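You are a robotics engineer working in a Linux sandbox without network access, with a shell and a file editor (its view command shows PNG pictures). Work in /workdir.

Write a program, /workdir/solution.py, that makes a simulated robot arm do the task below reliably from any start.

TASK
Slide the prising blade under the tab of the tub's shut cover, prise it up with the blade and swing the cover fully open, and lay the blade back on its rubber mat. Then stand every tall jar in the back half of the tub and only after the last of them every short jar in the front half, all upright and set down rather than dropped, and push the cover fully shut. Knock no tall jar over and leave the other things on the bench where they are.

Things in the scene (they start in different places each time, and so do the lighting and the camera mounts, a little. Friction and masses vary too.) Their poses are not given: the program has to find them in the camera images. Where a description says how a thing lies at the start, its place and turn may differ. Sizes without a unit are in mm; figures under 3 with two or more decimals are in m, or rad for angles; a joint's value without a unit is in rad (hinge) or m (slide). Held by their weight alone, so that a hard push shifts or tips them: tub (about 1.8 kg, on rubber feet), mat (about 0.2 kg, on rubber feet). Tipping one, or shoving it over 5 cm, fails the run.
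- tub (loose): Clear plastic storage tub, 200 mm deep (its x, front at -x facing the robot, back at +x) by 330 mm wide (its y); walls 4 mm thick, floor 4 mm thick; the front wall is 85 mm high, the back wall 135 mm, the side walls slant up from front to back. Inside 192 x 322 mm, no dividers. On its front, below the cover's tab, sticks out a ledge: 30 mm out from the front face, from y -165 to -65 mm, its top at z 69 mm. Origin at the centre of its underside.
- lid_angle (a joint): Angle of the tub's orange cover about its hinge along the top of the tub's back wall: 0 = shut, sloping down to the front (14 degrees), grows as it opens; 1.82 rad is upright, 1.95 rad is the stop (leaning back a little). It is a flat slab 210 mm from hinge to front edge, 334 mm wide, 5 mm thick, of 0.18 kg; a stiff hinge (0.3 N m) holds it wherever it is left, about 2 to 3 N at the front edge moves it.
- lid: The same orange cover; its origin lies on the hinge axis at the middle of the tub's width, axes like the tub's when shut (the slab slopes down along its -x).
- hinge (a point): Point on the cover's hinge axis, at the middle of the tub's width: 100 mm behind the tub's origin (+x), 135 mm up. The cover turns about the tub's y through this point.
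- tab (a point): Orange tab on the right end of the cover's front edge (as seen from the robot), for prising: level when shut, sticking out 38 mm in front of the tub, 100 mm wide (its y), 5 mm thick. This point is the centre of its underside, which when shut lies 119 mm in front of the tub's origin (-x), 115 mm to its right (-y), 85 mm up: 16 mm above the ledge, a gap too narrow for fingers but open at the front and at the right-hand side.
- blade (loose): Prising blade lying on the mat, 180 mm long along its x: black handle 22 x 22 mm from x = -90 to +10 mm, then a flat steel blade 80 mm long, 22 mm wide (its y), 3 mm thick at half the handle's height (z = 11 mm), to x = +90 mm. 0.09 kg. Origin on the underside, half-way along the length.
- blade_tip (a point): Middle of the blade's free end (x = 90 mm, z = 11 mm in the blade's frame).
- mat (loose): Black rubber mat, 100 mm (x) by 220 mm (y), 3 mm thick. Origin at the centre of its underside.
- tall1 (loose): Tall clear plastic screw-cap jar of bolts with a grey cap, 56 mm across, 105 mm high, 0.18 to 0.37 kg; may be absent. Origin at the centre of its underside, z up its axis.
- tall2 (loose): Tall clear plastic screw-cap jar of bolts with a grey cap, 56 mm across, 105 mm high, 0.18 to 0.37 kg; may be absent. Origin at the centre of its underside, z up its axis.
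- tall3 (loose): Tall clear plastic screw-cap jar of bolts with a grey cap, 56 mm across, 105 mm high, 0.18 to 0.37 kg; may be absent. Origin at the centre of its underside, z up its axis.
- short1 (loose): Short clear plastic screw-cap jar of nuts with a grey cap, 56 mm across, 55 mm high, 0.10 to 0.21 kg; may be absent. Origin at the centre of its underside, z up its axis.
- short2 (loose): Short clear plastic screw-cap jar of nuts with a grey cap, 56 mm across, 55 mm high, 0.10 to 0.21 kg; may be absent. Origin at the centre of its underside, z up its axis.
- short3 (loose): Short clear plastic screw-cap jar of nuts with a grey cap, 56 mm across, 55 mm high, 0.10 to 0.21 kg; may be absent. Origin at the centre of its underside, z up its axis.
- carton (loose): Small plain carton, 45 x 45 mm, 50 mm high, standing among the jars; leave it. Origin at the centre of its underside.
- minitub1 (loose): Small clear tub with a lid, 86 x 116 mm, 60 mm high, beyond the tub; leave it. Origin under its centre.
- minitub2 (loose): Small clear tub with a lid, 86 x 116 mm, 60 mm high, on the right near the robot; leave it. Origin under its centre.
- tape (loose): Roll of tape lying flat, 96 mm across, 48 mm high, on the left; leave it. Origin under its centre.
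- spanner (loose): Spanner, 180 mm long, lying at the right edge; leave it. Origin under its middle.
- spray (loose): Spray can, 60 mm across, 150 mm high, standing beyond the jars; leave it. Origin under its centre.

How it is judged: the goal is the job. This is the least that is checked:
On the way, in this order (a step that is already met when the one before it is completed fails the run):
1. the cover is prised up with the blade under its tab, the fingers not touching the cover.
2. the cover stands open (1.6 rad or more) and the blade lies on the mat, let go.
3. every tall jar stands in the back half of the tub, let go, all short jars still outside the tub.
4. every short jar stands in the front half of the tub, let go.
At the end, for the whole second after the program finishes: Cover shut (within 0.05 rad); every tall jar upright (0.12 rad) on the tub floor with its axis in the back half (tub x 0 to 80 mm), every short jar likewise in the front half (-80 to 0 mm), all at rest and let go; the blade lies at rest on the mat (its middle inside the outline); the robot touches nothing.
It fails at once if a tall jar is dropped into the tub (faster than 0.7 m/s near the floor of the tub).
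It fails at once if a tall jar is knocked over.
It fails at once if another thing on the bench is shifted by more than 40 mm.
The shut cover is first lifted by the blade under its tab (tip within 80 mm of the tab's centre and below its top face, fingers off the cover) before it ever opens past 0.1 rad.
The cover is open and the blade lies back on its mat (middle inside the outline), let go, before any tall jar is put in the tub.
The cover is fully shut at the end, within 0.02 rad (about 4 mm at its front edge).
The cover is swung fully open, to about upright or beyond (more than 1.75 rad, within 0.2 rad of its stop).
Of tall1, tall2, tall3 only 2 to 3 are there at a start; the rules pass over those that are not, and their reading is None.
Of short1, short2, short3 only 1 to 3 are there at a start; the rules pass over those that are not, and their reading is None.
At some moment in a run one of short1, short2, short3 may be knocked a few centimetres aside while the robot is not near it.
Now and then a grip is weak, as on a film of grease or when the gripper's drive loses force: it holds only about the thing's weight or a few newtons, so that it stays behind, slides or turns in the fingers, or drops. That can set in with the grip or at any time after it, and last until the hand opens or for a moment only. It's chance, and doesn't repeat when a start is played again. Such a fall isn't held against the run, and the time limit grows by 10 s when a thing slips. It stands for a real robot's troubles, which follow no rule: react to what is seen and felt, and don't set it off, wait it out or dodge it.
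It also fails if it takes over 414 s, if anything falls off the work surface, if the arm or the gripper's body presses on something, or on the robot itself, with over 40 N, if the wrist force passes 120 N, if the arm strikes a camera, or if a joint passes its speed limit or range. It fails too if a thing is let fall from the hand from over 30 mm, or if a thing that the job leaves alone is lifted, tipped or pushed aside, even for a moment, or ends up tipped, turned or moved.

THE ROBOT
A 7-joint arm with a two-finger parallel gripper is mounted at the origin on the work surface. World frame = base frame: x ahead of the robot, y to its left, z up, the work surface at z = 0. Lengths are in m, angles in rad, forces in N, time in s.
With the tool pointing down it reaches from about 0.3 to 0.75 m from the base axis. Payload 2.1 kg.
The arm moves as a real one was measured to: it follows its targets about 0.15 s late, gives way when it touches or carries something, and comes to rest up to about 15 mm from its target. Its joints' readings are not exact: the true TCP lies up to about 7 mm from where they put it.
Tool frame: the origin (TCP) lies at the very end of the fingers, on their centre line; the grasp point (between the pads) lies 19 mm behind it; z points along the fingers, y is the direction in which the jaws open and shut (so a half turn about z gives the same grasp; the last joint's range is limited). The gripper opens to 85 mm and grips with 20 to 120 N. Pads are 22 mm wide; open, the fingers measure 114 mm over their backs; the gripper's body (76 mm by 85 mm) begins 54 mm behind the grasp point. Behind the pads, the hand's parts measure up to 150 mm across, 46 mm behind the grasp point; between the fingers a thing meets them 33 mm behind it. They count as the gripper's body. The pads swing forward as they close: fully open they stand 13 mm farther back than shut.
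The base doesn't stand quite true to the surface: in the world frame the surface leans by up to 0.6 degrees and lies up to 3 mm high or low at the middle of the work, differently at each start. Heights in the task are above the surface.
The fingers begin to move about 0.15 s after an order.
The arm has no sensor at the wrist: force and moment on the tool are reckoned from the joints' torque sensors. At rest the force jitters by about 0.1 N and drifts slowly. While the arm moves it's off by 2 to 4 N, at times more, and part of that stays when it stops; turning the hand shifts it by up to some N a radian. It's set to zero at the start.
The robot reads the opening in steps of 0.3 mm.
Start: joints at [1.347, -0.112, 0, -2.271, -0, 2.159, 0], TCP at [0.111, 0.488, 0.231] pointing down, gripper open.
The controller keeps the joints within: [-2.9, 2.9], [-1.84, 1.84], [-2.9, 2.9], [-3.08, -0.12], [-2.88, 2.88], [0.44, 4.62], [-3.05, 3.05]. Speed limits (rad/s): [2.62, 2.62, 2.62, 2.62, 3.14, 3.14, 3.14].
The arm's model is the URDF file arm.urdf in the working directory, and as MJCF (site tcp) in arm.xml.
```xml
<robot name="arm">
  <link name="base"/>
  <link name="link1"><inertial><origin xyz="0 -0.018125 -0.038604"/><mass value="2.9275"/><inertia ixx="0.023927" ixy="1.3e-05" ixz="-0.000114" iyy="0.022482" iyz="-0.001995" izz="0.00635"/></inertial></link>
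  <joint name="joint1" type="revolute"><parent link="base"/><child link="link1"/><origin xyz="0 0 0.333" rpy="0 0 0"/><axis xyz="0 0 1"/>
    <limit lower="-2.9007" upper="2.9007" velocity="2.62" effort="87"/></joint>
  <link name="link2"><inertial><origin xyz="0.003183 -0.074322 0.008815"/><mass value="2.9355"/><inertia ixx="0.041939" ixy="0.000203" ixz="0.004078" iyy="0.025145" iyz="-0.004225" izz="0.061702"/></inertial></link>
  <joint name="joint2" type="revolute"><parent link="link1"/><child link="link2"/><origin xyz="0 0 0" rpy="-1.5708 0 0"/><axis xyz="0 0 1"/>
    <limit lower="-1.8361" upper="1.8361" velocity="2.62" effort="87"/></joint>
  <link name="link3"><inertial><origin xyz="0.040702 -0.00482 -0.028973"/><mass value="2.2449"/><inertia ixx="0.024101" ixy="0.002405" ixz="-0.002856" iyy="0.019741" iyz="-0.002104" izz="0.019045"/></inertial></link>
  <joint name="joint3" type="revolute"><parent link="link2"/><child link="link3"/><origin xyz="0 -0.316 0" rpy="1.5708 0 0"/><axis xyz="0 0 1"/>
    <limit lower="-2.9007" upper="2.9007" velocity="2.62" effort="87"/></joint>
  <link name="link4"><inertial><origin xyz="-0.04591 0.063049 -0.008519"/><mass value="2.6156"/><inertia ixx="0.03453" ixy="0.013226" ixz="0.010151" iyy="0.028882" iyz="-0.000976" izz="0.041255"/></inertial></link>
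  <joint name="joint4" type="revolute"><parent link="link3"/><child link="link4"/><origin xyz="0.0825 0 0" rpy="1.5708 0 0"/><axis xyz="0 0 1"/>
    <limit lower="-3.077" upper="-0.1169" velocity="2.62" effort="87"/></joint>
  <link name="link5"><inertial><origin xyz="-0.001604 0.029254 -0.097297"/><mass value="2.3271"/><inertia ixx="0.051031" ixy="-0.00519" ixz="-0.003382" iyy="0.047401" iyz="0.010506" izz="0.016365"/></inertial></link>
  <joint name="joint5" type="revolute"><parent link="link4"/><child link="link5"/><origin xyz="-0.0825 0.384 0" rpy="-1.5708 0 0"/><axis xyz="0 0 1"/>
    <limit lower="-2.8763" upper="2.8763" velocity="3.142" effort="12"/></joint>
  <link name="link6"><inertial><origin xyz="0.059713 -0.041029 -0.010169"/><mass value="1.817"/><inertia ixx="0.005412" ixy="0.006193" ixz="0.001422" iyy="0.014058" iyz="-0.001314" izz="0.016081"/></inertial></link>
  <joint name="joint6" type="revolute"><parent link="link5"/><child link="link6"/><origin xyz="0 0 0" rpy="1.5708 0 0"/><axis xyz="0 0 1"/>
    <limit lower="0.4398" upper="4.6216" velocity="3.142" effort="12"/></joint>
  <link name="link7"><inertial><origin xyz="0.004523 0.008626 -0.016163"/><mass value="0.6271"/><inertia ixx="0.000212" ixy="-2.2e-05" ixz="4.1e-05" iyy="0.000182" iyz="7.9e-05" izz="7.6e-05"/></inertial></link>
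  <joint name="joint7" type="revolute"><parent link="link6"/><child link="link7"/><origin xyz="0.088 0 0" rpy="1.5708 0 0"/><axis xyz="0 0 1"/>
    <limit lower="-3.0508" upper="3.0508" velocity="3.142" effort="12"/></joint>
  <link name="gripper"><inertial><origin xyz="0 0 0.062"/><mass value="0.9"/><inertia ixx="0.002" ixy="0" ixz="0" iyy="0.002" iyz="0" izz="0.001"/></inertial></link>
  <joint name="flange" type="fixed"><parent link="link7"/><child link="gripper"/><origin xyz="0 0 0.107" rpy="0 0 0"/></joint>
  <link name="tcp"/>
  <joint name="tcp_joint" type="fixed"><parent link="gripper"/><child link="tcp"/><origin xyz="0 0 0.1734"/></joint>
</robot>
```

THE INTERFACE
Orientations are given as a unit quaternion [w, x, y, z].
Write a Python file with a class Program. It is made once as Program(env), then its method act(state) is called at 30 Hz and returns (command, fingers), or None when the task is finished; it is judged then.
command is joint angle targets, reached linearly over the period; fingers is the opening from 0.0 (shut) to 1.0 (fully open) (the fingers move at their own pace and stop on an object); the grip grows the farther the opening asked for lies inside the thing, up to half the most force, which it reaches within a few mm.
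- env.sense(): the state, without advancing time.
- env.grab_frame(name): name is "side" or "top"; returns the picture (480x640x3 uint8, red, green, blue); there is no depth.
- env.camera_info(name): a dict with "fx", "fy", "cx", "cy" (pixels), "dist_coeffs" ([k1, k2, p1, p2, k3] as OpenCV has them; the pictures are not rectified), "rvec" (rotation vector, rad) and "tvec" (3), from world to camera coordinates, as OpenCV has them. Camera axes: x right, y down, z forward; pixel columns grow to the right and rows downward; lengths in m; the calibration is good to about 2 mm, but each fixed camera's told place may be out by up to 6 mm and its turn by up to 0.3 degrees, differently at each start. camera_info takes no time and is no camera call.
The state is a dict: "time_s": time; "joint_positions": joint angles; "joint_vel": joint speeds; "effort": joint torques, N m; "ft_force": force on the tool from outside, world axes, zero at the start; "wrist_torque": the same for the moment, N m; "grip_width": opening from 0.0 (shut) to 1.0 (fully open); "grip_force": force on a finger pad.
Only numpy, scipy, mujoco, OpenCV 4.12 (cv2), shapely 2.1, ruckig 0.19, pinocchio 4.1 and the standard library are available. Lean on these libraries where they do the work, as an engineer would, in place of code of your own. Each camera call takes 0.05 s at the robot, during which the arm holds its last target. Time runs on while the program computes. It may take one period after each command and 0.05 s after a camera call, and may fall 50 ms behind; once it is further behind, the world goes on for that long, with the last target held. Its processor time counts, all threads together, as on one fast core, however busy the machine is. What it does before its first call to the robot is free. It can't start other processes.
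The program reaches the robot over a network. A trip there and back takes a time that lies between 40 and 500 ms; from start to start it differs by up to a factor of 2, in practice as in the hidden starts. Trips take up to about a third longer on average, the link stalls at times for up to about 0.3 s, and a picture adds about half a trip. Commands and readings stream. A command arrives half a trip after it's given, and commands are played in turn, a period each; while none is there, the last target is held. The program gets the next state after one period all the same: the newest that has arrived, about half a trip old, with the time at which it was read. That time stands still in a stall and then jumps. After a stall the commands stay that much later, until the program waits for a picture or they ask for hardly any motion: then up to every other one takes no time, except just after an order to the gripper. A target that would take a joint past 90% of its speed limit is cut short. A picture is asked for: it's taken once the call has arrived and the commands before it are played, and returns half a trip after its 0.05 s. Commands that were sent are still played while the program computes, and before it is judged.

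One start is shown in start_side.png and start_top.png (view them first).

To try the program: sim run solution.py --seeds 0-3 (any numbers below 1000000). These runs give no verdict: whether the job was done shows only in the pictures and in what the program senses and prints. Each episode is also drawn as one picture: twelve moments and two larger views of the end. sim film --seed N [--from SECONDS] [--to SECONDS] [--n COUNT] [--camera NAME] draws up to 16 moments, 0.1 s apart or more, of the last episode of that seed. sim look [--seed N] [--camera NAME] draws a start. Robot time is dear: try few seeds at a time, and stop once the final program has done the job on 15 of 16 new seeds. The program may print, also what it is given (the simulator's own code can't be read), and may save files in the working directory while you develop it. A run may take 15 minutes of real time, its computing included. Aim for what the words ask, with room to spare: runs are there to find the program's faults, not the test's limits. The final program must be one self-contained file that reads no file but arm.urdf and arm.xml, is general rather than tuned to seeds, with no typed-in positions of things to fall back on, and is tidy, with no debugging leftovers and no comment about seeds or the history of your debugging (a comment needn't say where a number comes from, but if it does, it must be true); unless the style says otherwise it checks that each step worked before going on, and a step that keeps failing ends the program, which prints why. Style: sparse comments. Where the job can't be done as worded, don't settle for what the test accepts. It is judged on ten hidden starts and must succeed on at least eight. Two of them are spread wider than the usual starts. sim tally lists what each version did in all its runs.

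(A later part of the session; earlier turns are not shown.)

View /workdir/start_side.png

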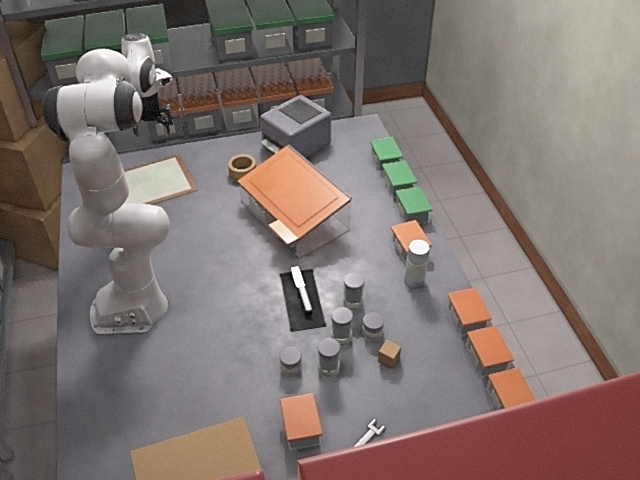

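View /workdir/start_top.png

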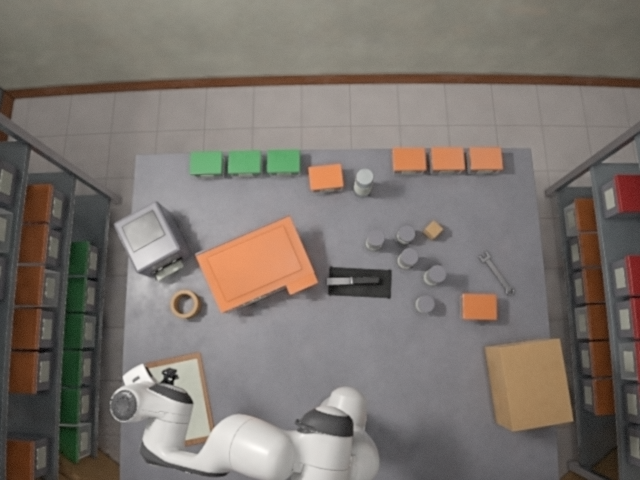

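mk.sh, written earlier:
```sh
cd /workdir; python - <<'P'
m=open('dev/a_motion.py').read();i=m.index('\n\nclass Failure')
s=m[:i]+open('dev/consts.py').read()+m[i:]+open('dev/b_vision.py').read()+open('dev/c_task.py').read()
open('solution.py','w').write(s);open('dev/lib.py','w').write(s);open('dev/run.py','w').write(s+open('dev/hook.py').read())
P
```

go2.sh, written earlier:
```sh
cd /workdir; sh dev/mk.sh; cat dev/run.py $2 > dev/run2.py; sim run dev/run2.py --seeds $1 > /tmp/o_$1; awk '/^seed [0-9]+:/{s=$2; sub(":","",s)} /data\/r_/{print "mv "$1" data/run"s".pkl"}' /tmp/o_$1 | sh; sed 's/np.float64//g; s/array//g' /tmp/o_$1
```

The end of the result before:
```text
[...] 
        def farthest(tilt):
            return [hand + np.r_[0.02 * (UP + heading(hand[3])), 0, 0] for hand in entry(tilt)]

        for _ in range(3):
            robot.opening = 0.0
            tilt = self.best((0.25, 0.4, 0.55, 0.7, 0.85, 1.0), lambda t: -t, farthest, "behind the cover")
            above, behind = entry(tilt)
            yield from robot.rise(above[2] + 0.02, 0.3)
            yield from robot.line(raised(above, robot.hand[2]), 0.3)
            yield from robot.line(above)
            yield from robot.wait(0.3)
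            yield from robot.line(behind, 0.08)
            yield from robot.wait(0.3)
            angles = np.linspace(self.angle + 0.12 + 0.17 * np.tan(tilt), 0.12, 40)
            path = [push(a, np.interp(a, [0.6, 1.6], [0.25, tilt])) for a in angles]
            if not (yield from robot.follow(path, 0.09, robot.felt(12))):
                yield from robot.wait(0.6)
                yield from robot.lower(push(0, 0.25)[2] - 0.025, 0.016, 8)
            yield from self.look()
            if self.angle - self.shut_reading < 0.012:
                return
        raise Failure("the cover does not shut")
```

```bash
cd /workdir && python - <<'P'
def rep(a,b,n=1):
    global t
    assert t.count(a)>=1,a
    t=t.replace(a,b)
t=open('dev/c_task.py').read()
rep('''            return avoid is None or clearance([(shapely.Point(p[:2]).buffer(0.125), p[2] - 0.065) for p in kin.forearm()], avoid) > 0
''','''            return clearance([(shapely.Point(p[:2]).buffer(0.125), p[2] - 0.065) for p in kin.forearm()], avoid) > 0
''')
rep("kin.reaches(hand) and clear() for","kin.reaches(hand) and (avoid is None or clear()) for")
rep('''-0.055) for turn in (0, np.pi) for tilt''','''-0.055)
                 for turn in (0, np.pi) for tilt''')
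rep('''        return self.best([(grip, slant) for grip in grips for slant in np.arange(0, 1.51, 0.25)], merit, hands, "the blade and the tab")
''','''        options = [(grip, slant) for grip in grips for slant in np.arange(0, 1.51, 0.25)]
        return self.best(options, merit, hands, "the blade and the tab")
''')
rep('''            return sum(min(clearance([(shapely.Point(placed([x, side * 0.07, 0], lying)[:2]), self.floor)], obstacles), 0.05)
                       - 0.05 * (self.in_tub(placed([x, side * 0.07, 0], lying)) != self.in_tub(lying[:3])) for x in (-0.04, 0, 0.04))
''','''            return sum(min(clearance([(shapely.Point(p[:2]), self.floor)], obstacles), 0.05)
                       - 0.05 * (self.in_tub(p) != self.in_tub(lying[:3]))
                       for p in placed(box([-0.04, 0, 0.04], [side * 0.07], [0]), lying))

        def merit(hand):
            return min(clearance(hand_parts(hand, 0), obstacles), 0.01) - 0.001 * abs(hand[4])
''')
rep("self.best(options, lambda h: min(clearance(hand_parts(h, 0), obstacles), 0.01) - 0.001 * abs(h[4]), column,","self.best(options, merit, column,")
rep('''        for jar in self.jars:
            if height == TALL and len(seen) < 3 and jar.height == SHORT and jar.score > LIKELY and jar.lead < (12 if missing else 6):
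                jar.base = self.top.camera.slide(jar.base + SHORT * UP, self.floor + TALL) - TALL * UP
                jar.height, jar.score = TALL, 0
                return jar
''','''        doubtful = [jar for jar in self.jars if jar.height == SHORT and jar.score > LIKELY and jar.lead < (12 if missing else 6)]
        if height == TALL and len(seen) < 3 and doubtful:
            jar = doubtful[0]
            jar.base = self.top.camera.slide(jar.base + SHORT * UP, self.floor + TALL) - TALL * UP
            jar.height, jar.score = TALL, 0
            return jar
''')
rep("    def in_tub(self, p):","    # Planning and feeling\n\n    def in_tub(self, p):")
i=t.index("    def lying_grip");j=t.index("    def stowed");k=t.index("    def shut_cover")
t=t[:i]+t[j:k]+"    # A jar that has fallen over\n\n"+t[i:j]+"    # Shutting\n\n"+t[k:]
rep('''    walls += [box([x, x + 0.025], [y, y + 0.004], [0.116 + x / 4]) for x in np.arange(-0.1, 0.09, 0.025) for y''','''    walls += [box([x, x + 0.025], [y, y + 0.004], [0.116 + x / 4])
              for x in np.arange(-0.1, 0.09, 0.025) for y''')
rep('''        for jar in self.jars:
            if jar.score > SURE and self.in_tub(jar.base):''','''        for jar in self.jars:
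            if jar.score > SURE and self.in_tub(jar.base):''')
open('dev/c_task.py','w').write(t)
t=open('dev/consts.py').read()
rep("SURE, LIKELY = 3, -1","# Scores above which a jar is counted, and above which it is worth trying.\nSURE, LIKELY = 3, -1")
open('dev/consts.py','w').write(t)
t=open('dev/b_vision.py').read()
rep('''    foot_core, cap_core''','''    foot_core, cap_core''')
open('dev/b_vision.py','w').write(t)
P
sh dev/mk.sh; awk 'length>130{print FNR": "$0}' solution.py; python - <<'P'
import ast,re
s=open('solution.py').read()
for n in ast.walk(ast.parse(s)):
    names=[]
    if isinstance(n,(ast.FunctionDef,ast.ClassDef)):names=[n.name]
    elif isinstance(n,(ast.Import,ast.ImportFrom)):names=[(a.asname or a.name) for a in n.names]
    elif isinstance(n,ast.Assign) and n.col_offset==0:names=[x.id for t in n.targets for x in ast.walk(t) if isinstance(x,ast.Name)]
    for m in names:
        if len(re.findall(r'\b%s\b'%m,s))<2:print('unused',m)
P
OMP_NUM_THREADS=1 python dev/dry2.py 1 | head -5;  OMP_NUM_THREADS=1 python dev/dry.py | cut -c1-150 | head -3; sim run solution.py --seeds 1000-1003 | cut -c1-200
```

```text
848:         scores = np.array([lying_likeness(top, centres, yaw, height) + lying_likeness(side, centres, yaw, height) for yaw in yaws])
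unused Program
unused act
0 0.105 [ 0.66 -0.15  0.03 -0.48] False roll t 12 q5 0.02 q4 -2.82
1 0.055 [ 0.62 -0.07  0.03  0.31] False roll t 12 q5 0.02 q4 -2.82
2 0.105 [0.36 0.2  0.03 0.24] False FAIL there is no way to reach the fallen jar q5 0.01 q4 -2.82
3 0.055 [ 0.46  0.23  0.03 -1.24] True roll t 11 q5 0.02 q4 -2.82
4 0.105 [ 0.42 -0.19  0.03  1.57] False [-1.57 -0.35] [ 0.64 -0.06  0.08 -0.1   1.22] 31 t 26 q5 0.38 q4 -2.82
0 -0.025 0.0 0.00 slant 0.75 room 75 49@48,80/6 88@48,-80/6 18@-45,80/6 [ 7.  9. 18. 10. 24. 22. 24. 16.] q5 0.17 q4 -2.98
1 -0.040 0.0 0.00 slant 0.75 room 26 57@48,80/6 20@48,-80/6 23@-45,80/6 17@-45,-80/6 19@-45,0/6 [ 7.  9. 20. 10. 24. 23. 24. 22. 22. 16.] q5 0.11 q4 -
2 -0.025 0.0 0.00 slant 1.00 room 94 52@48,80/6 32@48,-80/6 92@-45,80/6 [ 7.  9. 18. 10. 24. 23. 24. 16.] q5 0.18 q4 -2.92
seed 1000: ran (194.34 s, 10.26 s of it while the program computed)
  peaks (forces smoothed over 0.04 s; joint_speed as a share of its limit): {'wrist_N': 13.88, 'joint_speed': 0.51}
  printed:
    The cover stands open at 1.92 rad and the blade lies on its mat.
    No jar was gripped there; looking again.
    A tall jar stands in the tub at x 50, y 75 mm.
    A short jar stands in the tub at x -46, y 74 mm.
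    A tall jar stands in the tub at x 49, y -71 mm.
    Done: the cover is shut to 0.001 rad.
seed 1001: ran (287.38 s, 13.67 s of it while the program computed)
  peaks (forces smoothed over 0.04 s; joint_speed as a share of its limit): {'wrist_N': 15.94, 'joint_speed': 0.56}
  printed:
    The cover stands open at 1.89 rad and the blade lies on its mat.
    A jar slipped or was stopped short of its place.
    A short jar stands in the tub at x -41, y 81 mm.
    A tall jar stands in the tub at x 53, y -1 mm.
    A tall jar stands in the tub at x 52, y 79 mm.
    A short jar stands in the tub at x -40, y -1 mm.
    A short jar stands in the tub at x -42, y -82 mm.
    A tall jar stands in the tub at x 53, y -82 mm.
    Done: the cover is shut to -0.002 rad.
seed 1002: ran (190.82 s, 8.6 s of it while the program computed)
  peaks (forces smoothed over 0.04 s; joint_speed as a share of its limit): {'wrist_N': 19.74, 'joint_speed': 0.49}
  printed:
    The cover stands open at 1.89 rad and the blade lies on its mat.
    A tall jar stands in the tub at x 52, y 75 mm.
    A short jar stands in the tub at x -42, y 74 mm.
    A tall jar stands in the tub at x 50, y -73 mm.
    Done: the cover is shut to 0.001 rad.
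seed 1003: ran (266.98 s, 12.61 s of it while the program computed)
  peaks (forces smoothed over 0.04 s; joint_speed as a share of its limit): {'wrist_N': 22.93, 'joint_speed': 0.53}
  printed:
    The cover stands open at 1.91 rad and the blade lies on its mat.
    A tall jar stands in the tub at x 49, y 2 mm.
    A short jar stands in the tub at x -42, y 80 mm.
    A short jar stands in the tub at x -44, y -2 mm.
    A tall jar stands in the tub at x 54, y -81 mm.
    A tall jar stands in the tub at x 52, y 81 mm.
    A short jar stands in the tub at x -42, y -78 mm.
    Done: the cover is shut to -0.002 rad.
seed 1000 drawn, picture: /workdir/pics/film_123_1000.png
seed 1001 drawn, picture: /workdir/pics/film_123_1001.png
seed 1002 drawn, picture: /workdir/pics/film_123_1002.png
seed 1003 drawn, picture: /workdir/pics/film_123_1003.png
4 run
```

```bash
cd /workdir && cat > dev/ends.py <<'P'
import sys,glob,cv2,numpy as np,os
T=[]
for s in sys.argv[1:]:
    a=cv2.imread(max(glob.glob(f'pics/film_*_{s}.png'),key=os.path.getmtime))
    r=np.hstack([cv2.resize(a[675+100:675+340,100:520],None,fx=1.5,fy=1.5),cv2.resize(a[675+70:675+370,760:1100],(408,360)),cv2.resize(a[450:675,600:900][20:200,60:260],(400,360))]);cv2.putText(r,s,(5,25),0,.8,(0,0,255),2);T.append(r)
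cv2.imwrite('/tmp/T.png',np.vstack(T))
P
python dev/ends.py 1000 1001 1002 1003; sim tally | tail -2
```

View /tmp/T.png

```text
version 14, dev/run2.py: 2 runs, on seeds 50-51; peak wrist force 19 N, highest fall 0 mm, largest shift of a thing to be left alone 0 mm
version 15, solution.py as it stands: 4 runs, on seeds 1000-1003; peak wrist force 23 N, highest fall 1 mm, largest shift of a thing to be left alone 0 mm
```

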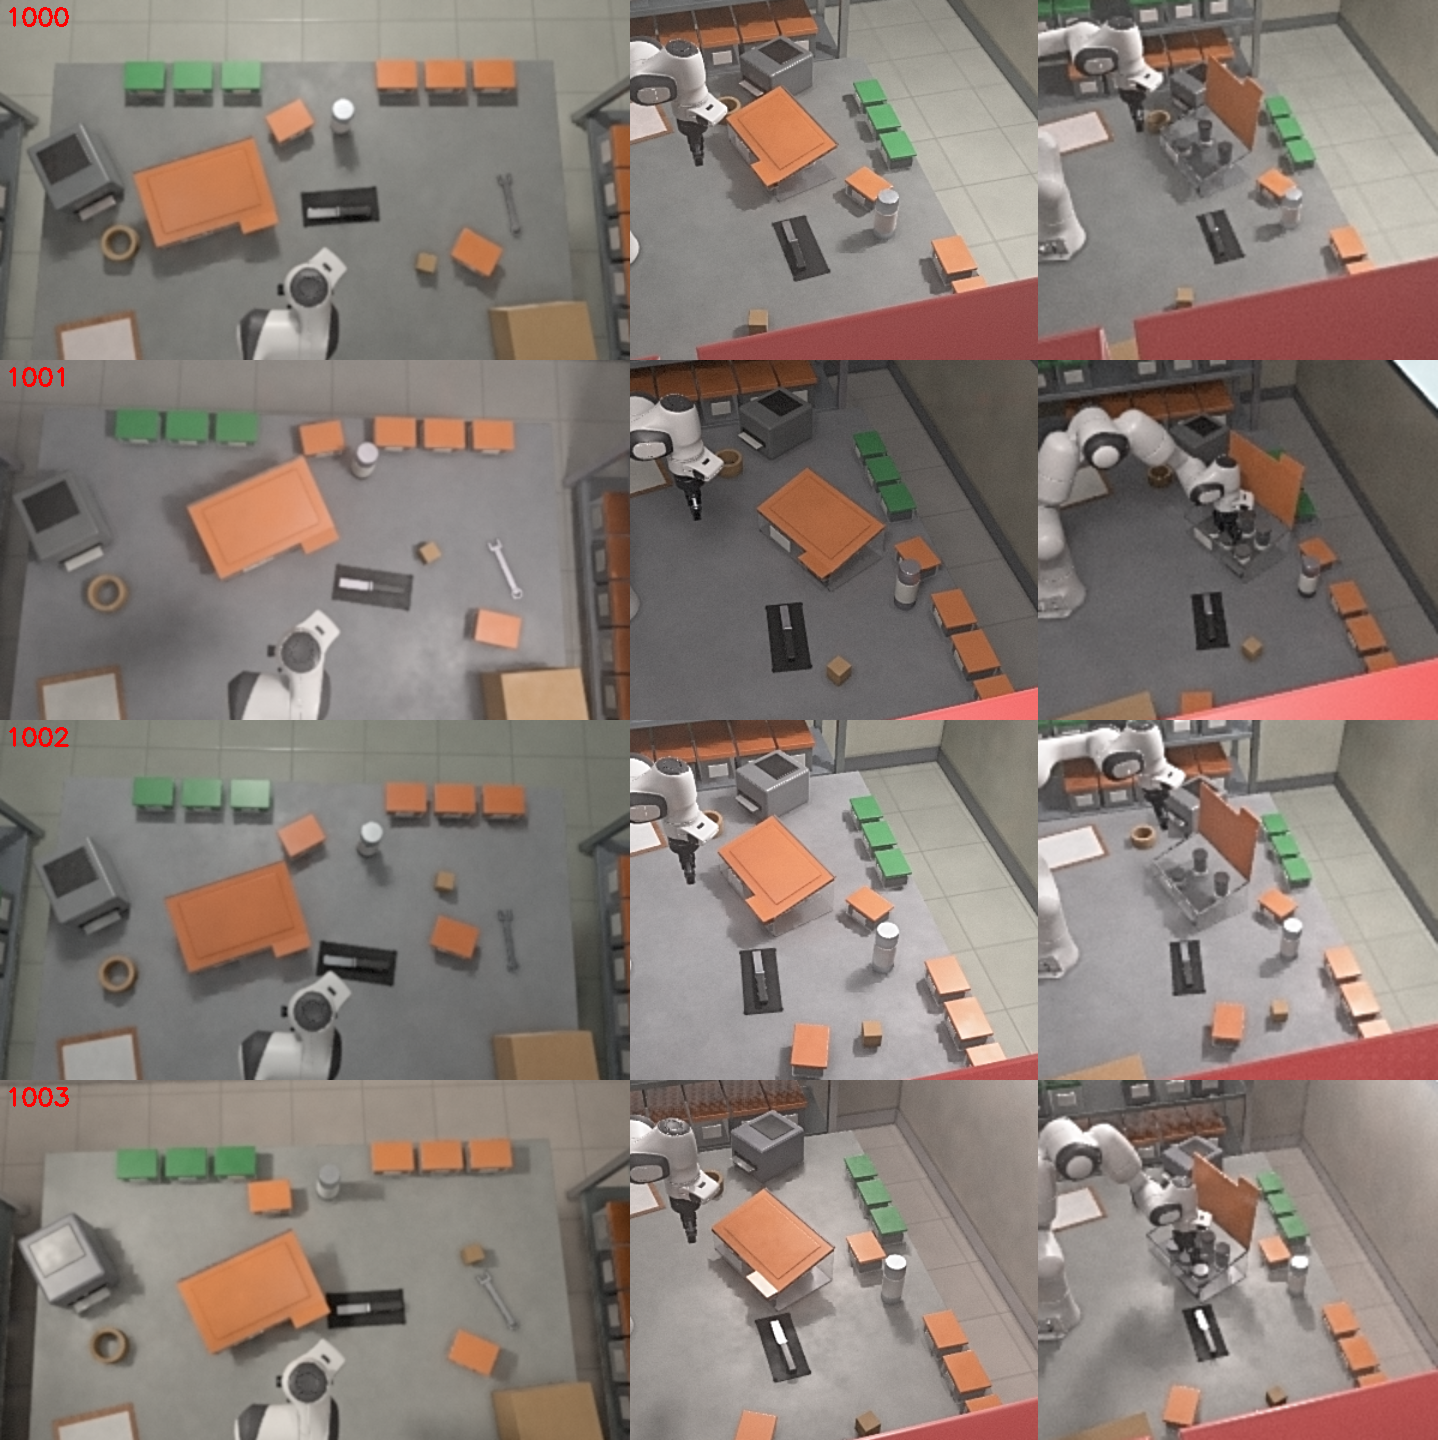

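```bash
cd /workdir && python - <<'P'
def rep(a,b,n=1):
    global t
    assert t.count(a)>=1,a
    t=t.replace(a,b)
t=open('dev/c_task.py').read()
i=t.index("    def seek_blade");j=t.index("    # The jars")
t=t[:i]+'''    def seek_blade(self):
        """Find the blade, on its mat or off it, with the arm swung right out of the top camera's way."""
        yield from self.robot.swing(ASIDE)
        top = self.view("top", 2)
        self.blade = find_blade_on_mat(top, self.mat)
        if self.blade is None:
            self.blade = find_fallen_blade(top, self.mat)
        if self.blade is None:
            raise Failure("the blade is not to be seen")
        yield from self.robot.swing(HOME)

    def on_mat(self, blade):
        return blade is not None and (np.abs(local(blade[:3], self.mat)[:2]) < [0.04, 0.08]).all()

    def blade_laid(self):
        if self.on_mat(find_blade_on_mat(self.top, self.mat)):
            return True
        yield from self.seek_blade()
        return self.on_mat(self.blade)

    def use_blade(self, prising):
        """Pick the blade up, prise the cover open if asked to, and lay the blade on its mat."""
        grip, slant = self.plan_prising()
        if (yield from self.take_blade(grip)):
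            if prising and (yield from self.insert_blade(grip, slant)):
                yield from self.prise(grip, slant)
            yield from self.lay_blade(grip)
        else:
            yield from self.robot.jaws(BLADE_OPENING)
        yield from self.look()

    def open_cover(self):
        if self.blade is None:
            yield from self.seek_blade()
        for _ in range(5):
            yield from self.use_blade(self.angle < 1.8 and self.on_mat(self.blade))
            if self.angle < 1.8:
                yield from self.seek_blade()
            elif (yield from self.blade_laid()):
                return
            print("The cover is not yet open with the blade on its mat; trying again.")
        raise Failure("the cover could not be opened and the blade laid back")

    def check_blade(self):
        """A falling jar may have knocked the blade off its mat."""
        for _ in range(3):
            if (yield from self.blade_laid()):
                return
            yield from self.use_blade(False)
        raise Failure("the blade could not be laid back on its mat")

'''+t[j:]
open('dev/c_task.py','w').write(t)
t=open('dev/b_vision.py').read()
rep("np.array([lying_likeness(top, centres, yaw, height) + lying_likeness(side, centres, yaw, height) for yaw in yaws])","np.array([sum(lying_likeness(view, centres, yaw, height) for view in (top, side)) for yaw in yaws])")
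open('dev/b_vision.py','w').write(t)
P
sh dev/mk.sh; python - <<'P'
import pickle,sys;sys.path.insert(0,'dev')
from off import *
S=pickle.load(open('data/scenes.pkl','rb'))+pickle.load(open('data/scenes2.pkl','rb'))
L=np.array([local(s[2][:3],s[1])[:2] for s in S]);print(np.abs(L).max(0)*1e3)
P
cat > dev/force.py <<'P'

_Q=Program
class Program(_Q):
    n=0
    def insert_blade(s,g,sl):
        s.n+=1
        if s.n==1:return False
        return (yield from super().insert_blade(g,sl))
    def blade_laid(s):
        yield from s.seek_blade();s.p('aside',s.on_mat(s.blade))
        return (yield from super().blade_laid())
    def load(s,h):
        yield
P
sh dev/go2.sh 1002 dev/force.py | cut -c1-200 | grep -v weak/lost
```

```text
[29.33 93.1 ]
seed 1002: ran (150.03 s, 8.33 s of it while the program computed)
  peaks (forces smoothed over 0.04 s; joint_speed as a share of its limit): {'wrist_N': 18.86, 'joint_speed': 0.55}
  printed:
    data/r_5594941.pkl
    20 calibrate  (([-7.4,  9.6, 11.6,  6.1, 18.6, -1.2, -0. ]), ([0.087, 0.258, 0.099, 0.44 , 0.135, 0.152, 0.27 , 0.06 , 0.099]))
    32 feel_bench  ((-0.6), ([ 0.517,  0.198, -0.   ,  0.347]), 'T(349,-386)16 T(586,-291)10 S(580,-182)10')
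    The grip is weak; gripping afresh.
    47 take_blade True (BladeGrip(along=-0.025, turn=0, tilt=0, height=(0.0027859221076257136)), (1.2), (20.6))
    60 lay_blade  7.0
    63 look  ('-0.003', 'T(586,-292)18 T(348,-388)17 S(596,-223)2')
    The cover is not yet open with the blade on its mat; trying again.
    81 take_blade True (BladeGrip(along=-0.025, turn=0, tilt=0, height=(0.0030714117183722224)), (1.2), (20.6))
    92 insert_blade True 
    101 prise  0.5
    114 lay_blade  7.4
    117 look  ('1.901', 'T(586,-290)18 T(350,-387)16 S(596,-223)2')
    125 aside True
    The cover stands open at 1.90 rad and the blade lies on its mat.
    141 look  ('-0.003', 'T(587,-290)18 T(348,-388)17 S(596,-223)2 S(447,-591)-4')
    141 shut_cover  ((98.8), (-0.003))
    148 aside True
    Done: the cover is shut to 0.000 rad.
    END 148
seed 1002 drawn, picture: /workdir/pics/film_124_1002.png
1 run
```

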